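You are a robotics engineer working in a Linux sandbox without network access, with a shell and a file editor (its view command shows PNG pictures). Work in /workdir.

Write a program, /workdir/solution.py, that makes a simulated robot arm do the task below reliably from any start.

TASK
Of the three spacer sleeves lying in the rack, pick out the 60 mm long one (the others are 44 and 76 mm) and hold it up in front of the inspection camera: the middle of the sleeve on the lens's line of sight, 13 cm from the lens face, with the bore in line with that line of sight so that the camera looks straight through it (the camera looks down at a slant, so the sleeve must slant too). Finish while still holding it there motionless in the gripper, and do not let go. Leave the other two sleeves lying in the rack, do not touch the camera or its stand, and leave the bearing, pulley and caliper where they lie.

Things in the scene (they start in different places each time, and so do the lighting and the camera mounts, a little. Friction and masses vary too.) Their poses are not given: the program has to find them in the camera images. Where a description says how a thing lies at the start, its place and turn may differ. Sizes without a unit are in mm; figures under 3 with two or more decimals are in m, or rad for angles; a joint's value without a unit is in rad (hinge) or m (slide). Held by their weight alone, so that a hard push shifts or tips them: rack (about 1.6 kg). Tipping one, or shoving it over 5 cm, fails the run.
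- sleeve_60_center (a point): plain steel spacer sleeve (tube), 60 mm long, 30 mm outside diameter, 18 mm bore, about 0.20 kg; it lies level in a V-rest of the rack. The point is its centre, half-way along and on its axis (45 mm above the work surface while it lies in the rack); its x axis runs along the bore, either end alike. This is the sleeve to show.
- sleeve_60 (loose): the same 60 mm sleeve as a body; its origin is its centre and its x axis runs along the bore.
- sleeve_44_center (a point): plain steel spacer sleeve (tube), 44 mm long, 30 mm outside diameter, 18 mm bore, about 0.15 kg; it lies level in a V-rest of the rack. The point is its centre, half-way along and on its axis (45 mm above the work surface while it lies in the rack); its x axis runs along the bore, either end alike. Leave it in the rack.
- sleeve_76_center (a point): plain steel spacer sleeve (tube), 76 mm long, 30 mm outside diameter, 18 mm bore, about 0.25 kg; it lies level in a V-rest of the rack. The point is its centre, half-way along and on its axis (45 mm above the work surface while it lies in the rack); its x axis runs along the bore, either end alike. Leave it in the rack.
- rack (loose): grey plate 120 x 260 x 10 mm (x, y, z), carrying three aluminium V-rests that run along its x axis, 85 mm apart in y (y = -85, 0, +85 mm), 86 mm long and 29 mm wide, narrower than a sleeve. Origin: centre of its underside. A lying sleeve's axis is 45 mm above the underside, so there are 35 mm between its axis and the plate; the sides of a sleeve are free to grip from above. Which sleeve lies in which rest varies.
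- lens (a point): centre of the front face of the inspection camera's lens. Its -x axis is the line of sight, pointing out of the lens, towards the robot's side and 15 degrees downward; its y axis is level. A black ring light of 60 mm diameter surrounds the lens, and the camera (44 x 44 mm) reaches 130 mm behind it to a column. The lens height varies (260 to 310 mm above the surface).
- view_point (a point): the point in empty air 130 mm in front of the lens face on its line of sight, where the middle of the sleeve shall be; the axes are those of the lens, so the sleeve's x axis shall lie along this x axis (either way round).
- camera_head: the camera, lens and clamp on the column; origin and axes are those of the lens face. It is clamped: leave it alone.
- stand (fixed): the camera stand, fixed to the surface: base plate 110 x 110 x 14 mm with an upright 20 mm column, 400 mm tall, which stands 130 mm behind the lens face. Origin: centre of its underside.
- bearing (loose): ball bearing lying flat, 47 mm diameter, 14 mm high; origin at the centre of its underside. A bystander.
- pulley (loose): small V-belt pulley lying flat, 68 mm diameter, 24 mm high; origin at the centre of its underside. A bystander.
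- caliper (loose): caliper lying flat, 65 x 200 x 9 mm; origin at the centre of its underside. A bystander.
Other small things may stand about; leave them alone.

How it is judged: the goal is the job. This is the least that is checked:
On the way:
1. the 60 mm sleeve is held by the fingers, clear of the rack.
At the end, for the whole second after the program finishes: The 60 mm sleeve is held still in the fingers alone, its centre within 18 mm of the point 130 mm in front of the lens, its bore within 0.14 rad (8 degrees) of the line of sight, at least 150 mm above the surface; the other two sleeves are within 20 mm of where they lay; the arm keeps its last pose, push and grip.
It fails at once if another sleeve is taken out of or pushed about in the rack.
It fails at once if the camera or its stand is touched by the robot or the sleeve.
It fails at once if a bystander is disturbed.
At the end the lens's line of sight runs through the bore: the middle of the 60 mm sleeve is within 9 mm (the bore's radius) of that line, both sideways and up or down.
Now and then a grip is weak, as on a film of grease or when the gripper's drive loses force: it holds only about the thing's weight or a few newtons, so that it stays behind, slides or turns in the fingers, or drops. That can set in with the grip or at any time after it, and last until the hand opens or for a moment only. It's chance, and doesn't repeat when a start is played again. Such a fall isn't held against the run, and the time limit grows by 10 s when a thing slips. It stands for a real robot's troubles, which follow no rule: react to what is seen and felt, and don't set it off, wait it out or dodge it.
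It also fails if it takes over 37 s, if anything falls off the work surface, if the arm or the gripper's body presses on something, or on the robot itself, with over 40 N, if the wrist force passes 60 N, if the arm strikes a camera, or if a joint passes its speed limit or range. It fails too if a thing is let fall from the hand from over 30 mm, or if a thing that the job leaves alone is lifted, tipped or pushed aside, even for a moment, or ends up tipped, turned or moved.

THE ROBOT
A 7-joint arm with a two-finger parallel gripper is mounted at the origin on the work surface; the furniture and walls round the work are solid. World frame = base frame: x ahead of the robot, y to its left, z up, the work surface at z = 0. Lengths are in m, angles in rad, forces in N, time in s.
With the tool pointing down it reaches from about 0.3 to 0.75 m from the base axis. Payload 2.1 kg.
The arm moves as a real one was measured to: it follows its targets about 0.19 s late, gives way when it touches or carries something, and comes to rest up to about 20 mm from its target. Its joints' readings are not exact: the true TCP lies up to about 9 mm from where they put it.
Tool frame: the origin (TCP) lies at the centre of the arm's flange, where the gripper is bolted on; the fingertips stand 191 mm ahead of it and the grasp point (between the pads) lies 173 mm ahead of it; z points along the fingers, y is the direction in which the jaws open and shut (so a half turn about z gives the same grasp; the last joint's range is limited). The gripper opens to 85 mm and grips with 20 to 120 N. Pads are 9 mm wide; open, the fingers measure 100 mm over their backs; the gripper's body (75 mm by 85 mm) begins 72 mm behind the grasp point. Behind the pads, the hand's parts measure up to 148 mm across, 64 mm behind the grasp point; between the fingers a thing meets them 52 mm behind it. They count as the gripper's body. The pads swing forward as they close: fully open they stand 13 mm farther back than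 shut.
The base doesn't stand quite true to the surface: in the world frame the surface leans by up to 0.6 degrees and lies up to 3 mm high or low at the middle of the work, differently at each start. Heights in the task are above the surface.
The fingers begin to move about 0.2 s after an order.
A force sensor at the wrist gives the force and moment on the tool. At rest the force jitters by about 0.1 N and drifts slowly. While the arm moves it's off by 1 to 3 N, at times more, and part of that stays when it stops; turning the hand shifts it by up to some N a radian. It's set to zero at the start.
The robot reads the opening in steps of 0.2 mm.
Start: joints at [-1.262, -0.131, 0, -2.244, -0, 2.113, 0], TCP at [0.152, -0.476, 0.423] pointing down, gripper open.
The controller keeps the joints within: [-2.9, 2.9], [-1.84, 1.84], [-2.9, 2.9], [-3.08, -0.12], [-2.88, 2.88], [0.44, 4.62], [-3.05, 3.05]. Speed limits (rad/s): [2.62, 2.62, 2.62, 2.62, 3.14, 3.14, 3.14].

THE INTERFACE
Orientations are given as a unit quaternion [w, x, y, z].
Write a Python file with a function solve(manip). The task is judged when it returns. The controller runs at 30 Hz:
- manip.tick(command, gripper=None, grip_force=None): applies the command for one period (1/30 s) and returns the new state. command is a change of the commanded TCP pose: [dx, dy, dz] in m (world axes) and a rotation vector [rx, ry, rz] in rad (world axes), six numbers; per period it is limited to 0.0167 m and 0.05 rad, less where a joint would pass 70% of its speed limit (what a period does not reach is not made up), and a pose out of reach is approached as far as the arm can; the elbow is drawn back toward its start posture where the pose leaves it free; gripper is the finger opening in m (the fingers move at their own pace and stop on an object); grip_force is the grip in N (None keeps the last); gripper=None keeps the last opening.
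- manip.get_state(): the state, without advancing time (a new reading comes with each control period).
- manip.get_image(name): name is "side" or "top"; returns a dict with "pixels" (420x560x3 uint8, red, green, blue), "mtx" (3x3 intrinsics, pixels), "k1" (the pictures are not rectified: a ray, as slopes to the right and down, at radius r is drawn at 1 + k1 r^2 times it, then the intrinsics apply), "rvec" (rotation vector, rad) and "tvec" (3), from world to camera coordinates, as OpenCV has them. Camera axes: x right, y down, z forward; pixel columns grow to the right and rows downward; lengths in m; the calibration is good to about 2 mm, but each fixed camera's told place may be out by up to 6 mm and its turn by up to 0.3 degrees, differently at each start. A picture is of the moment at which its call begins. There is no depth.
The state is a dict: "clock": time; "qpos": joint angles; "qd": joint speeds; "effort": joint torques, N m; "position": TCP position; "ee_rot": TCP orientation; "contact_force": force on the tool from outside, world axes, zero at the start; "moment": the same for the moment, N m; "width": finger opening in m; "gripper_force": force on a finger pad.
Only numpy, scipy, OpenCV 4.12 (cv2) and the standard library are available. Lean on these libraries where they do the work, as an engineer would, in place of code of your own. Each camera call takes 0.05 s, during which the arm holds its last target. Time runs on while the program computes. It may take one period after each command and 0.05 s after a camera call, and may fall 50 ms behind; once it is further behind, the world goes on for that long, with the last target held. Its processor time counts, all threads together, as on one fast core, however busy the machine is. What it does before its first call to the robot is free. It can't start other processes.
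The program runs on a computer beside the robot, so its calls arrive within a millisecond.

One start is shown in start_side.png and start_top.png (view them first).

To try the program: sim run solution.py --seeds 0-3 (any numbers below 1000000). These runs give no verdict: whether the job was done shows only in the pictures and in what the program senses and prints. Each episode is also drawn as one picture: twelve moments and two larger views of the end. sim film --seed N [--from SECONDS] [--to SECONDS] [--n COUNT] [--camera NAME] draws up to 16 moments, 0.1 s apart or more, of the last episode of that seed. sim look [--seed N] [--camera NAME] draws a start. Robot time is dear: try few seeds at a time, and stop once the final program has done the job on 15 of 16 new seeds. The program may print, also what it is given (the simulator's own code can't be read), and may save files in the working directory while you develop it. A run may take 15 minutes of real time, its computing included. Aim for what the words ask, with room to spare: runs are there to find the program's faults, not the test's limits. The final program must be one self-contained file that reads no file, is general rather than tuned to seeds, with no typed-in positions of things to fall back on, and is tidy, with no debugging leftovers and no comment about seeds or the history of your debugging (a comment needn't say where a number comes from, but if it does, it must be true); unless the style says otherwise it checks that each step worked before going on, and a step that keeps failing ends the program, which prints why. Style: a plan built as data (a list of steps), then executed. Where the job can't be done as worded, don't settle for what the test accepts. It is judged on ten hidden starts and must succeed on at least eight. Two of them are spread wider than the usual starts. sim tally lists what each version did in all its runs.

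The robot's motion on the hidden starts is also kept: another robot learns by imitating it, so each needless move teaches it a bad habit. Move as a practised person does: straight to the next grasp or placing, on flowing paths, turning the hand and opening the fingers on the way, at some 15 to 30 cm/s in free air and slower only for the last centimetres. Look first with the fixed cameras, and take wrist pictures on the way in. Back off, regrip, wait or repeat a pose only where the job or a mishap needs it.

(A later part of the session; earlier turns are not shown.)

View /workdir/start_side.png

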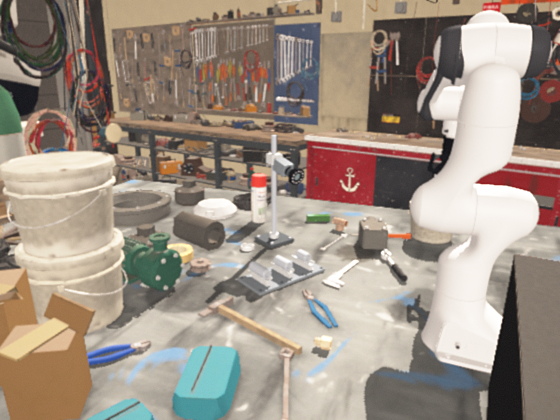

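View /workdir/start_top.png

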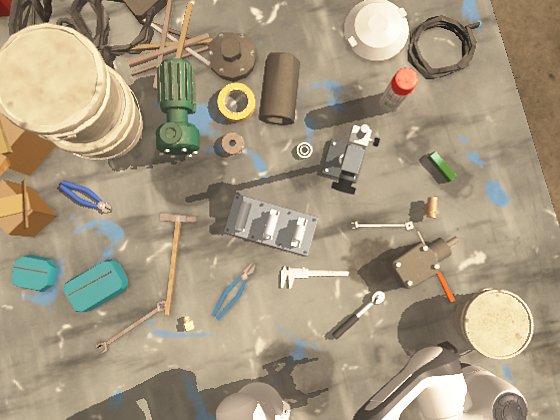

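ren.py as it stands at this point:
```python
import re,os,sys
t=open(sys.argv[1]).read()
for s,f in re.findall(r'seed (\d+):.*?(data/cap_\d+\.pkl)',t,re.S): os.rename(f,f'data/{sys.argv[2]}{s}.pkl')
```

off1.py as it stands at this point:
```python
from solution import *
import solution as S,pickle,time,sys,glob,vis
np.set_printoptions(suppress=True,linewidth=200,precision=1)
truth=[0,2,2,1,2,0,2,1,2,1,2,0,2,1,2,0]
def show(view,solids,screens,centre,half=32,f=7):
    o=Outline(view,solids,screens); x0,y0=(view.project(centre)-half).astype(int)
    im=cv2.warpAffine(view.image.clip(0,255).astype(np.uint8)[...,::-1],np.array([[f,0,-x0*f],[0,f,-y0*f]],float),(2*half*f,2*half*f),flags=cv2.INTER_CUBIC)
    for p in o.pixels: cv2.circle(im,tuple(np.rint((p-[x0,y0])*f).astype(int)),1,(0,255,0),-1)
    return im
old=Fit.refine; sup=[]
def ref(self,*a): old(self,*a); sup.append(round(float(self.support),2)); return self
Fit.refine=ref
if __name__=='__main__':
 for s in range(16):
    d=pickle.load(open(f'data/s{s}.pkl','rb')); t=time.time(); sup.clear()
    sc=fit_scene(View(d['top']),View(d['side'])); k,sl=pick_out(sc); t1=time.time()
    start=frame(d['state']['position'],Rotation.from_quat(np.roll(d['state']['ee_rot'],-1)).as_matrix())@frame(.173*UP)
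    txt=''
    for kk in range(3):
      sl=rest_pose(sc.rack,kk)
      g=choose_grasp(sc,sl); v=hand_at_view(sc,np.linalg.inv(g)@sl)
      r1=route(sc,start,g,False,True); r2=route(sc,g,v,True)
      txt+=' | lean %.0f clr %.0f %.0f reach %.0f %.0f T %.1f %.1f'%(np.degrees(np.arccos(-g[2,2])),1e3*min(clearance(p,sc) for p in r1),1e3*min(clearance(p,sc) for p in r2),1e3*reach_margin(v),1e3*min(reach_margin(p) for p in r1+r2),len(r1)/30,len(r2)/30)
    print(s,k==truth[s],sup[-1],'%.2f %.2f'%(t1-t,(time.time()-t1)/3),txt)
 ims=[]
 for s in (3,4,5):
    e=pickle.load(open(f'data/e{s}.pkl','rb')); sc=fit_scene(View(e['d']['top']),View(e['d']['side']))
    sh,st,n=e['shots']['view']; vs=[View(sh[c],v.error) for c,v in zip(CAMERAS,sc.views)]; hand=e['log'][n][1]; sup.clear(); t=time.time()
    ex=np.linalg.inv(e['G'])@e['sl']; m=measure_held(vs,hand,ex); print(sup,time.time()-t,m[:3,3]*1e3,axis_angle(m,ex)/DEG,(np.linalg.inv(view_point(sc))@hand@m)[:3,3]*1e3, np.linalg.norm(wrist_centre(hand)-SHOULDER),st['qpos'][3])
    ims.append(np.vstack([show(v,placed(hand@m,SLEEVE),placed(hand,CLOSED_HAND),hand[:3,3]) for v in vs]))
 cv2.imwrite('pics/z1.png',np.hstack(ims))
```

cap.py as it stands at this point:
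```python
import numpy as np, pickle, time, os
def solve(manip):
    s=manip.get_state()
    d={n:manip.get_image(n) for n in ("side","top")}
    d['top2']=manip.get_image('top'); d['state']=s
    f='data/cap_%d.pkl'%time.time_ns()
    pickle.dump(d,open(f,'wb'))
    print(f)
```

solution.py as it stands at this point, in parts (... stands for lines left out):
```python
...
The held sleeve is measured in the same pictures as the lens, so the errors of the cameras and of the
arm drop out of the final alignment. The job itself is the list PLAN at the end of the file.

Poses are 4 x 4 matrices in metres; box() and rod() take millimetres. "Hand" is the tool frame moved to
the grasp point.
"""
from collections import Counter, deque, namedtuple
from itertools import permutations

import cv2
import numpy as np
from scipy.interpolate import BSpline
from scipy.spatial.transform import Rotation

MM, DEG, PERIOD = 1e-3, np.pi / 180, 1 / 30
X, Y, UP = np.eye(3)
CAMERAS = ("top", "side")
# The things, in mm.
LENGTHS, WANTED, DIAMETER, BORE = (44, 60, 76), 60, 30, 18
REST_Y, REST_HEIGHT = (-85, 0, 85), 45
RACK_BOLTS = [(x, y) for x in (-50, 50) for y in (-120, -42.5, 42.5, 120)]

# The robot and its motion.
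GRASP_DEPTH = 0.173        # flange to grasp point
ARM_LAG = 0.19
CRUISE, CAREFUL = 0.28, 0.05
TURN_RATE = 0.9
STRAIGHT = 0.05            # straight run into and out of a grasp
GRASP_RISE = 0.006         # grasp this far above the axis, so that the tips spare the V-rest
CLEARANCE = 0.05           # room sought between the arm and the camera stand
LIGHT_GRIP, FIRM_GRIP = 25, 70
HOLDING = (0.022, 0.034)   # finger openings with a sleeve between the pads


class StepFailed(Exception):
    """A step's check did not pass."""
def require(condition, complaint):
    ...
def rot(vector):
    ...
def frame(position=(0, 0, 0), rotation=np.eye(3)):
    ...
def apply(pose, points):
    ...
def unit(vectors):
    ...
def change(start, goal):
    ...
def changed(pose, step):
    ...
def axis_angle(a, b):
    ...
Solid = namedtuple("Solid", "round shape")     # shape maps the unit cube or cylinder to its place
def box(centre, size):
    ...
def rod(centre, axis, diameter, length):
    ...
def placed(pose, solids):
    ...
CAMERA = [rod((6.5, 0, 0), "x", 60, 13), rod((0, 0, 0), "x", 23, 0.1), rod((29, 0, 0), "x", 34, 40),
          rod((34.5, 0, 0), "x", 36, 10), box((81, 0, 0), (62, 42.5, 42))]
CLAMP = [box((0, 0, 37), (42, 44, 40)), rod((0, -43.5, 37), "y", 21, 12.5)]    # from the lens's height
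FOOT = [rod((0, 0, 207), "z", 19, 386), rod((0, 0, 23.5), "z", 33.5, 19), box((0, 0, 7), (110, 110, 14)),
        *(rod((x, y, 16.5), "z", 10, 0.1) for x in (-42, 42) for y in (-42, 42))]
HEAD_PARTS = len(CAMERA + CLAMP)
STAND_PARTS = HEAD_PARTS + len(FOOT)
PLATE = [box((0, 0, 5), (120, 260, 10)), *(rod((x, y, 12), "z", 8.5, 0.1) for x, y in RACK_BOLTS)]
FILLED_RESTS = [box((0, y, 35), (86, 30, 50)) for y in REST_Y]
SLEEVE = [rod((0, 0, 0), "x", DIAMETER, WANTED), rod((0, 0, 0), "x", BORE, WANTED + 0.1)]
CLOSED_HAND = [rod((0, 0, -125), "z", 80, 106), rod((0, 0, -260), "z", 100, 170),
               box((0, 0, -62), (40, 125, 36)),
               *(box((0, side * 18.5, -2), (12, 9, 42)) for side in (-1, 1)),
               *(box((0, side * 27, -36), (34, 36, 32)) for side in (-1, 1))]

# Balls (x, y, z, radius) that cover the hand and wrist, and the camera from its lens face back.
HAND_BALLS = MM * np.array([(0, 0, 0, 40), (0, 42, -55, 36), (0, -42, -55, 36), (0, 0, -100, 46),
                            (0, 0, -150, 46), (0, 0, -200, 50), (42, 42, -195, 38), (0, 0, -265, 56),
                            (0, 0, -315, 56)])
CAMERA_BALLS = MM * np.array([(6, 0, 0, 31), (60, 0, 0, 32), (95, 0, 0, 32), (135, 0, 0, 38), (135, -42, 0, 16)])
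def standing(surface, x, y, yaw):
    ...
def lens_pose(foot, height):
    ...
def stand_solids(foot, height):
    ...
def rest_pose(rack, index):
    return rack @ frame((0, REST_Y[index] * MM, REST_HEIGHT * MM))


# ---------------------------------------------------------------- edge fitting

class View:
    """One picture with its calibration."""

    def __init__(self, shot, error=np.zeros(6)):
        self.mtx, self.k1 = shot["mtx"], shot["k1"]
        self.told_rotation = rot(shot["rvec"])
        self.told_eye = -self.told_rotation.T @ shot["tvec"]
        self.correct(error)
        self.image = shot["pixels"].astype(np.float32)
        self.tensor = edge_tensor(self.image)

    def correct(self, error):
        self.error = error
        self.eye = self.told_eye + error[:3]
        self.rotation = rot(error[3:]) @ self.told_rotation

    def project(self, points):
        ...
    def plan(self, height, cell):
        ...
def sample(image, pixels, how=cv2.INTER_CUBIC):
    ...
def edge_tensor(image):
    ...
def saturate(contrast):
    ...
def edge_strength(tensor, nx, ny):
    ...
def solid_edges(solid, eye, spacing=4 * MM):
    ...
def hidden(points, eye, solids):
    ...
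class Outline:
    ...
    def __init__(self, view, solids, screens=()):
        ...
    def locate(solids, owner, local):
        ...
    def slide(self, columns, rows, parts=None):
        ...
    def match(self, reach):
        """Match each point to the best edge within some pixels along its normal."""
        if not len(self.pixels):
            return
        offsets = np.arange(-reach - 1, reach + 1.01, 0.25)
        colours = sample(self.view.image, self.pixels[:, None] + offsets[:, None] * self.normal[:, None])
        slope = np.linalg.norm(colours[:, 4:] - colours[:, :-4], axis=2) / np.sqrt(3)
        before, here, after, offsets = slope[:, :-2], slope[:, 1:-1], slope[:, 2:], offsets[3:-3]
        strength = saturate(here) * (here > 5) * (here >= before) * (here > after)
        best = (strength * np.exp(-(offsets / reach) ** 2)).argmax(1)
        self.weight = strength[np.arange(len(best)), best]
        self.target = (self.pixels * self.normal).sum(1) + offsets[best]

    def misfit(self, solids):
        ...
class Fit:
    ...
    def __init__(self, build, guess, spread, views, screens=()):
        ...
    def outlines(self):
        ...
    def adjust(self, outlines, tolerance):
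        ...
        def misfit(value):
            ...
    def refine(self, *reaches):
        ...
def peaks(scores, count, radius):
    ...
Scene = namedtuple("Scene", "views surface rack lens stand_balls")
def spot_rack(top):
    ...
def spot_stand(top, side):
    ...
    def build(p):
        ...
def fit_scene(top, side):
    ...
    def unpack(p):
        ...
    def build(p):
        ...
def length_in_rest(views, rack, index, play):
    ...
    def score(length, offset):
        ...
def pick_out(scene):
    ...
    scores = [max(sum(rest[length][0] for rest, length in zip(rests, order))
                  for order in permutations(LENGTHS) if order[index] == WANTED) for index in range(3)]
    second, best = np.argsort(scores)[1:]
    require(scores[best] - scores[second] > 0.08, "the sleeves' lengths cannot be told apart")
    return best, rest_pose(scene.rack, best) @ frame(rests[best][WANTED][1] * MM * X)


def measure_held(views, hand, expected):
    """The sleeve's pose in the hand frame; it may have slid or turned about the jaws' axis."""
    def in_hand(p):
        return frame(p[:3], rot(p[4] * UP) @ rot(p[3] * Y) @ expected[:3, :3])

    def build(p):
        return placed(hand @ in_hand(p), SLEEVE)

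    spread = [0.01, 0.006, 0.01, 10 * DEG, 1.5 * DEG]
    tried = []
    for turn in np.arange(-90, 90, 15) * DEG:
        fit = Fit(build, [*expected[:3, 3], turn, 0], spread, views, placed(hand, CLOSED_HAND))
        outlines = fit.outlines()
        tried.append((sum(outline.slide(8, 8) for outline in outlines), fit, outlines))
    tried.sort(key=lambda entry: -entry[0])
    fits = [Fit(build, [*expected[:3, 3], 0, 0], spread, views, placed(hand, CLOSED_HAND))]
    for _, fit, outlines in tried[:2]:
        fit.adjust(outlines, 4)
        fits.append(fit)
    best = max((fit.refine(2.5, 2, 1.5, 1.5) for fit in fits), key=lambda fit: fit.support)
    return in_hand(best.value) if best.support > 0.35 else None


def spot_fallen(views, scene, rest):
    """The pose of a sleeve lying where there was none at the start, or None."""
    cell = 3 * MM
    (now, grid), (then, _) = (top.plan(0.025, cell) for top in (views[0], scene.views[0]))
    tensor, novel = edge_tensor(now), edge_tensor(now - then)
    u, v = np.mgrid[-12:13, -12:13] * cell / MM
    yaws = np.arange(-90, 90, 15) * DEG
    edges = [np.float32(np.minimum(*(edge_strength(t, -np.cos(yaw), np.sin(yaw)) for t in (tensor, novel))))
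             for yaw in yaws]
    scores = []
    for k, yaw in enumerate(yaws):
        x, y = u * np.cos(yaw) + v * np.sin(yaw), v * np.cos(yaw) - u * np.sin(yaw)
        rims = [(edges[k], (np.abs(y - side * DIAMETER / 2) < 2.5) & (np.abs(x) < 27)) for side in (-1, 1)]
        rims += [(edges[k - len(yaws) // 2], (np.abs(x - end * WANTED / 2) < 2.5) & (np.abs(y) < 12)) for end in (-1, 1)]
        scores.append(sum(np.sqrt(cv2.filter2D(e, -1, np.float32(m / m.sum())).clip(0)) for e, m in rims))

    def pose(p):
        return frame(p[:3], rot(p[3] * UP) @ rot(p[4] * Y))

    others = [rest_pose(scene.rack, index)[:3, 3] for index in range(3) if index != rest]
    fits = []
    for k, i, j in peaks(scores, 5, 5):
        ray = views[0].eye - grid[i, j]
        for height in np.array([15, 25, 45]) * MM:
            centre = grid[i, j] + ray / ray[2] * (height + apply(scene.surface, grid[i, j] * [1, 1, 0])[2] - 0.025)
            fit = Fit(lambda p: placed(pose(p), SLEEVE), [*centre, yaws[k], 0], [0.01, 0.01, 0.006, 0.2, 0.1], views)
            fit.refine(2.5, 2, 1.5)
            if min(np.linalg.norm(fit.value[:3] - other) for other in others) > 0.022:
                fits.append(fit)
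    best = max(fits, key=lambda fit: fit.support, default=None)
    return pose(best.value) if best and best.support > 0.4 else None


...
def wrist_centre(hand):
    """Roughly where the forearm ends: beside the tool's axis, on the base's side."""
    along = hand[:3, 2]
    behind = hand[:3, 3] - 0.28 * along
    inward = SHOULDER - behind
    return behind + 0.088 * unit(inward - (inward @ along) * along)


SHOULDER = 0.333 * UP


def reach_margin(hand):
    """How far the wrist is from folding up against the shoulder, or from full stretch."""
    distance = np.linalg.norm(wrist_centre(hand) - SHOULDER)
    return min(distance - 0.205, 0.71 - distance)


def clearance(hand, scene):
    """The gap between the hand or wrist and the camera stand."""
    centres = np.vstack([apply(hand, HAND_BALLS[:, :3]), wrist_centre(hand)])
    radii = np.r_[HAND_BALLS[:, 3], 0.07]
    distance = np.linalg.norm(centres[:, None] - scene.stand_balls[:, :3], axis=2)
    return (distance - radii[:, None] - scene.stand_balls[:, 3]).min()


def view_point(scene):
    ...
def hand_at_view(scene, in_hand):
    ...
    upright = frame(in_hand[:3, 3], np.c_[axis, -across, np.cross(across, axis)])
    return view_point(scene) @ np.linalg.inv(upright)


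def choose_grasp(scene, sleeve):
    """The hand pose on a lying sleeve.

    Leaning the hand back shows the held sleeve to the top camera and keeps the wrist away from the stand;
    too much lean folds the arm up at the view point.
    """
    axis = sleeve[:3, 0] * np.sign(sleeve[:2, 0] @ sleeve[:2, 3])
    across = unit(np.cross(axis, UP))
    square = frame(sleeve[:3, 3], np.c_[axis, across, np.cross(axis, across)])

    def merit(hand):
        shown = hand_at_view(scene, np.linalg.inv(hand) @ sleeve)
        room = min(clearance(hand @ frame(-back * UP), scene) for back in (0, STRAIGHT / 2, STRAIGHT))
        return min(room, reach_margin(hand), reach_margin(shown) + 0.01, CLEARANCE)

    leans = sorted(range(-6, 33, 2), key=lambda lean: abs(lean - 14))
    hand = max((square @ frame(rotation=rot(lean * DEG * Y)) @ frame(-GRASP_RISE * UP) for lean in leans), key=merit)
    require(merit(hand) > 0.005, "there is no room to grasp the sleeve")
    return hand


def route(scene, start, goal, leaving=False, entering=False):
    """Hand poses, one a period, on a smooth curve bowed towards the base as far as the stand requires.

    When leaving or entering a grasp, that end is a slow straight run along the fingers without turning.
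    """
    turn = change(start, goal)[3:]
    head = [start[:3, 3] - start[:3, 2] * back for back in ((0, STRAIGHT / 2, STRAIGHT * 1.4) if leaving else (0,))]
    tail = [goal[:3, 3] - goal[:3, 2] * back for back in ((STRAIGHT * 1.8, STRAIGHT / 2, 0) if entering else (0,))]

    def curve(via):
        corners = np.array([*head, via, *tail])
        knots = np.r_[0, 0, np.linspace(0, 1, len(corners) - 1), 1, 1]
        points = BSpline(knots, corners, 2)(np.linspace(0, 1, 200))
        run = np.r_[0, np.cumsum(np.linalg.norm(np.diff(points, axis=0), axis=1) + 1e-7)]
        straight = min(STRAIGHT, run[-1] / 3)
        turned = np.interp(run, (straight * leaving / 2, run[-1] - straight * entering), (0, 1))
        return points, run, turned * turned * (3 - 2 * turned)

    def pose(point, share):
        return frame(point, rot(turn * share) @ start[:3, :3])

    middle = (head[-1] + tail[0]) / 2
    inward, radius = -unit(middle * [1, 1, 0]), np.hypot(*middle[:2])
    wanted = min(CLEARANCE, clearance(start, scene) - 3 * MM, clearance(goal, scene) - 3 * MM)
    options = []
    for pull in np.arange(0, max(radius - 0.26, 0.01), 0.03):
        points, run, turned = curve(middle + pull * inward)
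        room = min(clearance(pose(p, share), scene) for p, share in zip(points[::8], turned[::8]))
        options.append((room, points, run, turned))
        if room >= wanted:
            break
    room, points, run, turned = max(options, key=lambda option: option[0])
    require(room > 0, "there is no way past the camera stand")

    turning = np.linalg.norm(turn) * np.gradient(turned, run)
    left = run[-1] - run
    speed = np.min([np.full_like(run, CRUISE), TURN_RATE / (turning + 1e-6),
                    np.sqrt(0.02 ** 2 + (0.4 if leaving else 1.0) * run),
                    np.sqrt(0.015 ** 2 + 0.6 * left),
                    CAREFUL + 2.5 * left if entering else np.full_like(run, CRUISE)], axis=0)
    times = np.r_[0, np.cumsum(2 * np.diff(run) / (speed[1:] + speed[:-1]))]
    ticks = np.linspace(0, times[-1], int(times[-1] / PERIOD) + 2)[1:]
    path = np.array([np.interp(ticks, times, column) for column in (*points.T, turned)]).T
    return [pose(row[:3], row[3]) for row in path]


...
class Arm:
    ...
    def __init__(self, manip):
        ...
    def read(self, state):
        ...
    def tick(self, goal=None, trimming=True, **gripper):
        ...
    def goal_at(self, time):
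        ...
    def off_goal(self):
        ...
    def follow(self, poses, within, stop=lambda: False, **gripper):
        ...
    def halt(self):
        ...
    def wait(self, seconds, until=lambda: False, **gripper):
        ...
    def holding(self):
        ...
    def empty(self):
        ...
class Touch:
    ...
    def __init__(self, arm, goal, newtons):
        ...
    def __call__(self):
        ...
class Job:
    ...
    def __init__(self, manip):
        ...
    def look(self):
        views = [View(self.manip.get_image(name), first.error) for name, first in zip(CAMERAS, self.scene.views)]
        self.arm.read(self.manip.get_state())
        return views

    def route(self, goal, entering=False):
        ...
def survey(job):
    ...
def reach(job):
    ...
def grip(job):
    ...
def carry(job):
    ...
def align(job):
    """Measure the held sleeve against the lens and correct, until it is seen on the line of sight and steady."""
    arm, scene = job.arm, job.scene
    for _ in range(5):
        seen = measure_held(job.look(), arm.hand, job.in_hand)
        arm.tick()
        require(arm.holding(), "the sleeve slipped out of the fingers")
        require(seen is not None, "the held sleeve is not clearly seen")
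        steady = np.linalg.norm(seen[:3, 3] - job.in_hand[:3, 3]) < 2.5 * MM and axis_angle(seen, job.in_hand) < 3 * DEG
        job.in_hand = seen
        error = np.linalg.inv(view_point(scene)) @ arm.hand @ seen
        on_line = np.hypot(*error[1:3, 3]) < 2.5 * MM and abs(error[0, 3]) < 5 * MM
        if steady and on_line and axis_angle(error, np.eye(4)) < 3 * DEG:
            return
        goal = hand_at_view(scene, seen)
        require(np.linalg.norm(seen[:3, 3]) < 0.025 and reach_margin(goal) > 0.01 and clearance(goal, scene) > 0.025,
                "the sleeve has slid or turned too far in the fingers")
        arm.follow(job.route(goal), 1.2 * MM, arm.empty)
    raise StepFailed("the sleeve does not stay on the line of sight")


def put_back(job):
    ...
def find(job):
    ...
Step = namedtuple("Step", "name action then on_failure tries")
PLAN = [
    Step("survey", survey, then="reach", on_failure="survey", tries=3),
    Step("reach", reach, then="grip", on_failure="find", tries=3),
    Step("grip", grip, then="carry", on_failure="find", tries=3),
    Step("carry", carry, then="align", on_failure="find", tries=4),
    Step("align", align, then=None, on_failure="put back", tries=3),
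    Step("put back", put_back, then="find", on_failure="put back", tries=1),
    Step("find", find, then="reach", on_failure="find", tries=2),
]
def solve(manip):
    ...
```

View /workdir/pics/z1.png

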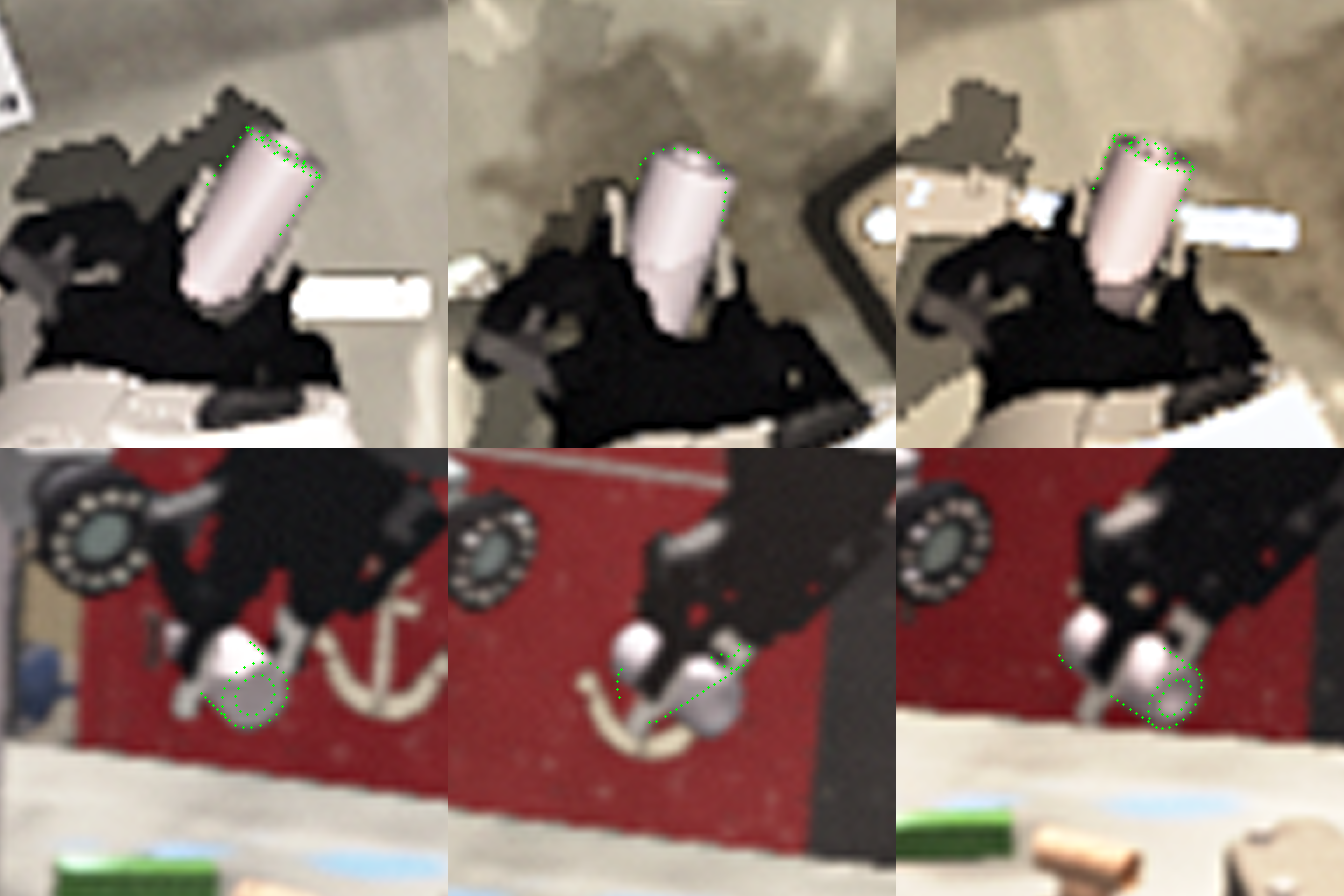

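```bash
cd /workdir; cat > ed.py <<'E'
def sub(a,b,f='solution.py'):
    s=open(f).read(); assert s.count(a)==1,(s.count(a),a); open(f,'w').write(s.replace(a,b))
def between(a,b,new,f='solution.py'):
    s=open(f).read(); i=s.index(a); j=s.index(b,i); open(f,'w').write(s[:i]+new+s[j:])
E
python - <<'E'
from ed import *
between('CLOSED_HAND =','# Balls','''CLOSED_HAND = [rod((0, 0, -125), "z", 70, 106), rod((0, 0, -260), "z", 90, 170), box((0, 0, -63), (34, 120, 26)),
               *(box((0, side * 18.5, -3), (10, 8, 42)) for side in (-1, 1)),
               *(box((0, side * 29, -39), (22, 32, 30)) for side in (-1, 1))]

''')
between('''    """One picture with its''','    def correct','''    """One picture with its calibration; given the same camera's first view, also what has changed since."""

    def __init__(self, shot, first=None):
        self.mtx, self.k1 = shot["mtx"], shot["k1"]
        self.told_rotation = rot(shot["rvec"])
        self.told_eye = -self.told_rotation.T @ shot["tvec"]
        self.correct(first.error if first else np.zeros(6))
        self.image = shot["pixels"].astype(np.float32)
        self.novel = self.image
        if first:
            exposure = np.median((self.image[::5, ::5] + 1) / (first.image[::5, ::5] + 1), axis=(0, 1))
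            self.novel = self.image - first.image * np.float32(exposure)

    @cached_property
    def tensor(self):
        return edge_tensor(self.image)

''')
sub('from itertools import permutations','from functools import cached_property\nfrom itertools import permutations, product')
sub('first.error) for name','first) for name')
between('        colours = sample(self.view.image, self.pixels','        best = (strength','''        probes = self.pixels[:, None] + offsets[:, None] * self.normal[:, None]
        slope, novel = (np.linalg.norm(colours[:, 4:] - colours[:, :-4], axis=2) / np.sqrt(3)
                        for colours in (sample(self.view.image, probes), sample(self.view.novel, probes)))
        before, here, after, offsets = slope[:, :-2], slope[:, 1:-1], slope[:, 2:], offsets[3:-3]
        contrast = np.minimum(here, novel[:, 1:-1])
        strength = saturate(contrast) * (contrast > 5) * (here >= before) * (here > after)
''')
between('def measure_held','def spot_fallen','''def steel_evidence(view):
    """Per pixel: positive where something new and light is seen, negative on the old background and on black."""
    new = np.clip(np.abs(view.novel).max(2) / 12 - 0.6, 0, 1)
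    light = np.clip((view.image.min(2) - 60) / 50, -0.4, 1)
    return np.float32(new * light - (1 - new))


def measure_held(views, hand, expected):
    """The sleeve's pose in the hand frame, or None; it may have slid, or turned about the jaws' axis.

    The pose that covers most steel in both pictures is found by search, then refined on the edges.
    """
    def in_hand(p):
        return frame(p[:3], rot(p[4] * UP) @ rot(p[3] * Y) @ expected[:3, :3])

    def build(p):
        return placed(hand @ in_hand(p), SLEEVE)

    centres = np.mgrid[-30:31:2, -12:13:2, -20:25:2].reshape(3, -1).T * MM
    turns = np.arange(-90, 90, 7.5) * DEG
    angle = np.linspace(0, 2 * np.pi, 16, endpoint=False)
    rims = np.array([(x, DIAMETER * np.cos(a), DIAMETER * np.sin(a)) for x in (-WANTED, WANTED) for a in angle]) * MM / 2
    scores = np.zeros((len(turns), len(centres)))
    for view in views:
        middle = view.project(hand[:3, 3])
        evidence = cv2.getRectSubPix(steel_evidence(view), (101, 101), tuple(middle))
        pixels = view.project(apply(hand, centres)) - middle + 50
        for score, turn in zip(scores, turns):
            hull = view.project(apply(hand @ in_hand((0, 0, 0, turn, 0)), rims)) - middle + 22.5
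            mask = cv2.fillConvexPoly(np.zeros((180, 180), np.float32), cv2.convexHull(np.int32(4 * hull)), 1)
            covered = cv2.filter2D(evidence, -1, cv2.resize(mask, (45, 45), interpolation=cv2.INTER_AREA))
            score += sample(covered, pixels[None], cv2.INTER_LINEAR)[0]
    k, i = np.unravel_index(scores.argmax(), scores.shape)

    fits = [Fit(build, [*centre, turn, 0], [0.004, 0.004, 0.004, 5 * DEG, 1.5 * DEG], views, placed(hand, CLOSED_HAND))
            for centre, turn in ((centres[i], turns[k]), (centres[i], 0))]
    best = max((fit.refine(2.5, 2, 1.5, 1.5) for fit in fits), key=lambda fit: fit.support)
    return in_hand(best.value) if best.support > 0.35 else None


''')
between('''    Leaning the hand back''','    axis = sleeve','''    Leaning the hand back shows the held sleeve to the top camera; too much lean folds the arm up at the view
    point. The lean is changed, or the hand rolled about the sleeve, where the wrist needs room beside the stand.
    """
''')
between('    leans = sorted','    require(merit','''    tilts = sorted(product(range(2, 27, 4), range(-15, 16, 5)), key=lambda t: abs(t[0] - 14) + 1.5 * abs(t[1]))
    hand = max((square @ frame(rotation=rot(roll * DEG * X) @ rot(lean * DEG * Y)) @ frame(-GRASP_RISE * UP)
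                for lean, roll in tilts), key=merit)
''')
sub('''def clearance(hand, scene):
    """The gap between the hand or wrist and the camera stand."""''','''def leeway(hand, scene):
    """The least of the reach margin and the gap between the hand or wrist and the camera stand."""''')
sub("return (distance - radii[:, None] - scene.stand_balls[:, 3]).min()","return min((distance - radii[:, None] - scene.stand_balls[:, 3]).min(), reach_margin(hand))")
sub("return min(distance - 0.205, 0.71 - distance)","return min(distance - 0.2, 0.71 - distance)")
between('        room = min(clearance(hand @','\n    tilts','''        poses = [hand, hand @ frame(-STRAIGHT * UP), hand_at_view(scene, np.linalg.inv(hand) @ sleeve)]
        return min(LEEWAY, *(leeway(pose, scene) for pose in poses))
''')
sub("        shown = hand_at_view(scene, np.linalg.inv(hand) @ sleeve)\n","")
sub("CLEARANCE = 0.05           # room sought between the arm and the camera stand","LEEWAY = 0.045             # room sought from the camera stand and from the ends of the arm's reach")
between('    inward, radius','        points, run, turned = curve','''    inward = -unit(middle * [1, 1, 0])
    wanted = min(LEEWAY, leeway(start, scene) - 3 * MM, leeway(goal, scene) - 3 * MM)
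    options = []
    for pull in sorted(np.arange(-6, 7) * 0.025, key=abs):
''')
sub("room = min(clearance(pose","room = min(leeway(pose")
sub("bowed towards the base as far as the stand requires","bowed towards or away from the base as leeway requires")
sub("reach_margin(goal) > 0.01 and clearance(goal, scene) > 0.025","leeway(goal, scene) > 0.015")
sub('SHOULDER = 0.333 * UP\n\n\n','')
sub('ARM_LAG = 0.19','SHOULDER = 0.333 * UP\nARM_LAG = 0.19')
sub("vs=[View(sh[c],v.error)","vs=[View(sh[c],v)",'off1.py')
s=open('off1.py').read().replace('clearance(','leeway(').replace("' | lean %.0f","' | roll %.0f lean %.0f").replace("%(np.degrees(np.arccos","%(g[2,1]/DEG,np.degrees(np.arccos");open('off1.py','w').write(s)
E
OMP_NUM_THREADS=1 python off1.py
```

View /workdir/pics/z1.png

```text
0 True 0.78 0.95 0.07  | roll 0 lean 18 clr 56 50 reach 50 50 T 2.9 1.8 | roll 0 lean 14 clr 87 67 reach 68 68 T 3.2 2.0 | roll 0 lean 14 clr 92 67 reach 68 68 T 3.5 2.2
1 True 0.84 1.09 0.07  | roll 0 lean 18 clr 45 45 reach 99 91 T 3.0 1.9 | roll 0 lean 14 clr 90 67 reach 117 90 T 3.1 2.0 | roll 0 lean 14 clr 55 67 reach 117 55 T 3.2 2.1
2 True 0.73 0.88 0.06  | roll 15 lean 21 clr 55 55 reach 152 152 T 3.2 1.9 | roll 0 lean 14 clr 68 67 reach 152 152 T 3.3 2.1 | roll 0 lean 14 clr 118 67 reach 152 141 T 3.5 2.3
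3 True 0.79 0.89 0.06  | roll 0 lean 14 clr 59 67 reach 74 67 T 3.2 2.2 | roll 0 lean 14 clr 57 57 reach 74 57 T 3.3 2.3 | roll 0 lean 14 clr 48 46 reach 74 46 T 3.4 2.5
4 True 0.74 0.91 0.07  | roll 0 lean 14 clr 113 67 reach 132 108 T 3.0 2.4 | roll 0 lean 14 clr 91 67 reach 132 91 T 3.3 2.6 | roll 0 lean 14 clr 74 67 reach 132 74 T 3.5 2.9
5 True 0.76 0.89 0.07  | roll 0 lean 14 clr 88 60 reach 68 60 T 3.0 2.1 | roll 0 lean 14 clr 73 56 reach 68 56 T 3.3 2.4 | roll 0 lean 14 clr 63 52 reach 68 52 T 3.5 2.7
6 True 0.81 0.82 0.04  | roll 0 lean 14 clr 57 54 reach 95 93 T 2.9 2.2 | roll 0 lean 14 clr 103 66 reach 95 84 T 3.0 2.4 | roll 0 lean 14 clr 96 67 reach 95 72 T 3.2 2.6
7 True 0.8 0.62 0.04  | roll 0 lean 14 clr 63 63 reach 126 111 T 2.8 1.8 | roll 0 lean 14 clr 87 67 reach 126 87 T 3.0 1.9 | roll 0 lean 14 clr 66 67 reach 126 66 T 3.2 2.0
8 True 0.71 0.90 0.08  | roll 0 lean 14 clr 83 67 reach 125 83 T 3.5 2.4 | roll 0 lean 14 clr 52 67 reach 125 52 T 3.6 2.6 | roll 0 lean 14 clr 50 60 reach 125 50 T 3.7 2.8
9 True 0.83 0.67 0.04  | roll 15 lean 20 clr 46 55 reach 75 75 T 3.1 2.1 | roll 0 lean 14 clr 50 67 reach 75 74 T 3.1 2.1 | roll 0 lean 14 clr 85 67 reach 75 69 T 3.2 2.3
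10 True 0.79 0.61 0.04  | roll 0 lean 14 clr 108 66 reach 109 83 T 2.8 2.3 | roll 0 lean 14 clr 101 66 reach 109 76 T 3.0 2.6 | roll 0 lean 14 clr 97 66 reach 109 70 T 3.3 2.8
11 True 0.64 0.63 0.04  | roll 0 lean 14 clr 99 67 reach 122 93 T 3.2 2.6 | roll 0 lean 14 clr 80 67 reach 122 80 T 3.4 2.9 | roll 0 lean 14 clr 65 67 reach 122 65 T 3.6 3.2
12 True 0.78 0.62 0.05  | roll 0 lean 14 clr 48 50 reach 52 48 T 2.9 2.1 | roll 0 lean 14 clr 45 49 reach 52 45 T 3.2 2.3 | roll 0 lean 14 clr 45 48 reach 52 45 T 3.5 2.6
13 True 0.81 0.63 0.04  | roll 0 lean 14 clr 109 65 reach 185 174 T 3.2 2.5 | roll 0 lean 14 clr 150 66 reach 185 150 T 3.4 2.7 | roll 0 lean 14 clr 131 67 reach 185 131 T 3.6 3.0
14 True 0.69 0.60 0.04  | roll 10 lean 14 clr 47 48 reach 86 76 T 3.1 2.0 | roll 0 lean 14 clr 62 57 reach 66 57 T 3.1 2.1 | roll 0 lean 14 clr 58 52 reach 66 52 T 3.2 2.3
15 True 0.81 0.59 0.04  | roll 0 lean 14 clr 49 51 reach 57 52 T 3.0 2.3 | roll 0 lean 14 clr 61 53 reach 57 53 T 3.2 2.5 | roll 0 lean 14 clr 87 47 reach 57 47 T 3.5 2.7
[0.69, 0.69] 0.2634119987487793 [ 7.3  2.5 -2.1] 0.4145717249124388 [ 8.2 -4.9  2.7] 0.26988871168162204 -2.8602507897973113
[0.51, 0.51] 0.33162617683410645 [-0.2  0.8 -0.6] 1.66030998023434 [ 0.2 -1.4 -0.1] 0.327307512209133 -2.6806059502300936
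[0.56, 0.56] 0.23457074165344238 [ 2.9  4.6 -2.2] 0.7182048864537156 [ 3.1 -5.3  2.1] 0.2642148162463538 -2.8764356347267075
```

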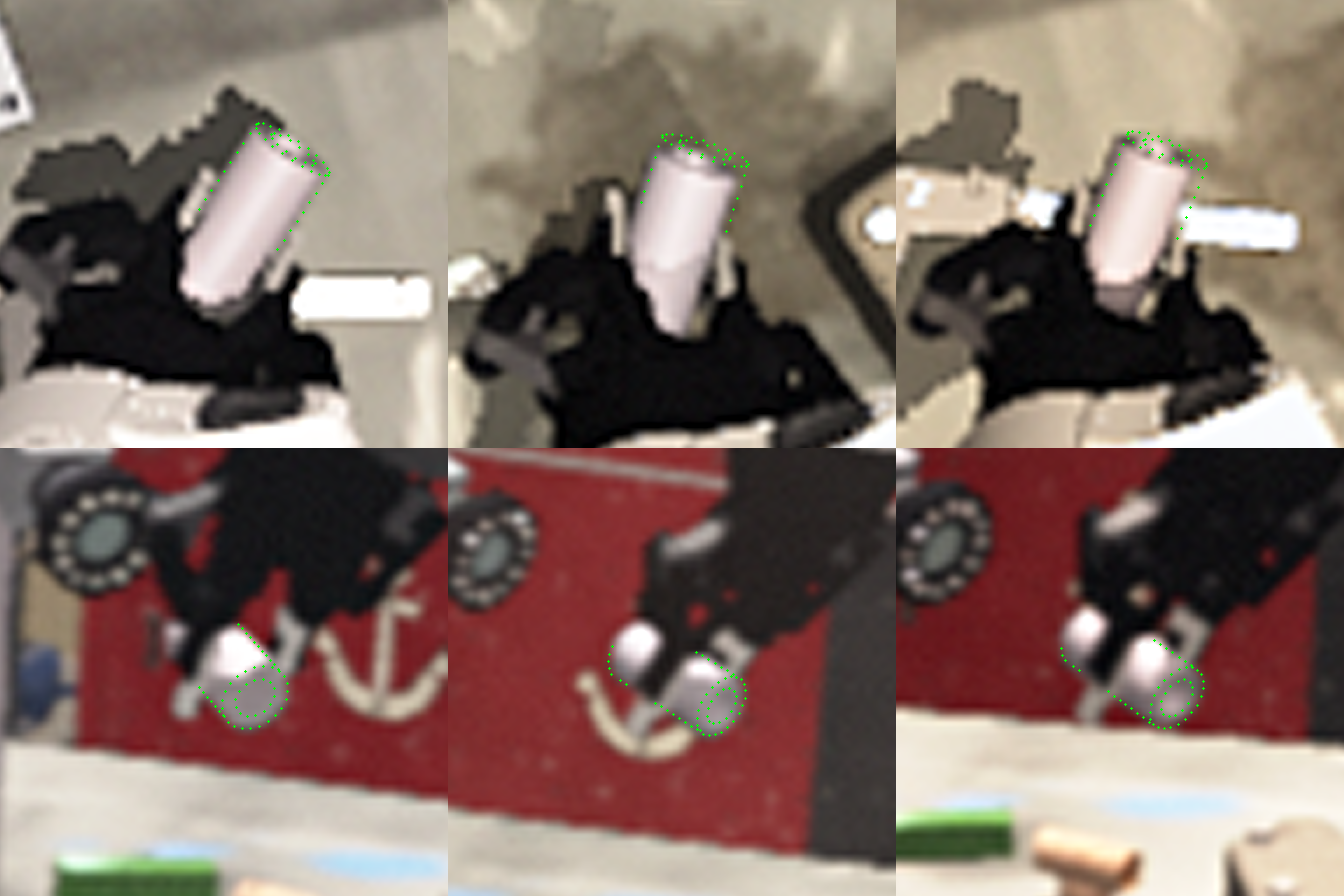

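```bash
cd /workdir; cat > harness.py <<'E'


import pickle as _p, time as _t
_solve, _LOG = solve, dict(ticks=[], shots=[], held=[], steps=[], fallen=[])
class _M:
    def __init__(s, m): s.m = m
    def get_state(s): return s.m.get_state()
    def get_image(s, n):
        st = s.m.get_state(); im = s.m.get_image(n); _LOG['shots'].append((n, im, st)); return im
    def tick(s, c, **k):
        if _INJECT: k = _INJECT(k)
        st = s.m.tick(c, **k); _LOG['ticks'].append((st, _J[0].arm.goal, _J[0].arm.trim, k)); return st
_J = []; _INJECT = None
def _wrap(step):
    def act(job):
        _J[:] = [job]; _LOG['steps'].append((step.name, job.arm.clock, len(_LOG['ticks']))); step.action(job)
    return step._replace(action=act)
PLAN = [_wrap(s) for s in PLAN]
_mh = measure_held
def measure_held(views, hand, expected):
    r = _mh(views, hand, expected); _LOG['held'].append((len(_LOG['shots']), hand, expected, r))
    if r is not None:
        e = np.linalg.inv(view_point(_J[0].scene)) @ hand @ r
        print('  %.1f held' % _J[0].arm.clock, (r[:3, 3] * 1e3).round(1), 'turn %.1f' % (axis_angle(r, expected) / DEG), 'err', (e[:3, 3] * 1e3).round(1), '%.1f deg' % (axis_angle(e, np.eye(4)) / DEG))
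    return r
def solve(manip):
    try: _solve(_M(manip))
    finally:
        print(' '.join('%s@%.1f' % s[:2] for s in _LOG['steps']))
        f = 'data/cap_%d.pkl' % _t.time_ns(); print(f); _p.dump(_LOG, open(f, 'wb'))
E
cat > go.sh <<'E'
#!/bin/bash
cat solution.py harness.py $2 > dev.py; sim run dev.py --seeds $1 > run.log; grep -v -e '^  printed' -e 'data/cap' run.log | sed 's/(forces smoothed.*limit)//'; python ren.py run.log ${3:-r}
E
chmod +x go.sh; ./go.sh 0-3
```

```text
seed 0: ran (30.86 s, 5.56 s of it while the program computed)
  peaks : {'wrist_N': 7.04, 'joint_speed': 0.68}
    4.4 s, reach: the fingers did not get down round the sleeve
    11.3 s, reach: the fingers did not get down round the sleeve
    16.5 s, grip: the fingers did not close on the sleeve
    23.0 s, find: the sleeve is not to be seen lying anywhere within reach
    29.2 s, find: the sleeve is not to be seen lying anywhere within reach
    Stopped: 'find' keeps failing.
    survey@0.0 reach@0.0 find@4.4 reach@8.5 find@11.3 reach@11.9 grip@15.4 find@16.5 find@23.0
seed 1: ran (18.61 s, 1.88 s of it while the program computed)
  peaks : {'wrist_N': 1.33, 'joint_speed': 0.31}
    4.7 s, reach: the fingers did not get down round the sleeve
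    11.0 s, reach: the fingers did not get down round the sleeve
    17.3 s, reach: the fingers did not get down round the sleeve
    Stopped: 'reach' keeps failing.
    survey@0.0 reach@0.0 find@4.7 reach@8.3 find@11.0 reach@14.6
seed 2: ran (22.26 s, 2.02 s of it while the program computed)
  peaks : {'wrist_N': 3.72, 'joint_speed': 0.38}
    5.1 s, reach: the fingers did not get down round the sleeve
    11.5 s, grip: the fingers did not close on the sleeve
      19.4 held [-5.8 -2.5  4.4] turn 0.6 err [-10.    1.6   1.6] 1.0 deg
      20.8 held [-5.5 -3.6  4.6] turn 0.5 err [ 3.1  2.  -1. ] 0.8 deg
    21.0 s: holding the 60 mm sleeve on the line of sight.
    survey@0.0 reach@0.0 find@5.1 reach@5.7 grip@10.4 find@11.5 reach@12.1 grip@15.6 carry@16.2 align@19.3
seed 3: ran (26.67 s, 2.6 s of it while the program computed)
  peaks : {'wrist_N': 5.34, 'joint_speed': 0.32}
    5.1 s, reach: the fingers did not get down round the sleeve
    11.6 s, reach: the fingers did not get down round the sleeve
    16.7 s, grip: the fingers did not close on the sleeve
      24.0 held [2.3 3.3 0.8] turn 0.7 err [ 0.5 -4.8  5.6] 1.1 deg
      25.2 held [2.  3.3 1.6] turn 0.8 err [-1.1 -0.5 -1.1] 0.4 deg
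    25.4 s: holding the 60 mm sleeve on the line of sight.
    survey@0.0 reach@0.0 find@5.1 reach@8.8 find@11.6 reach@12.2 grip@15.6 find@16.7 reach@17.3 grip@20.0 carry@20.7 align@23.9
seed 0 drawn, picture: /workdir/pics/film_27_0.png
seed 1 drawn, picture: /workdir/pics/film_27_1.png
seed 2 drawn, picture: /workdir/pics/film_27_2.png
seed 3 drawn, picture: /workdir/pics/film_27_3.png
4 run
```

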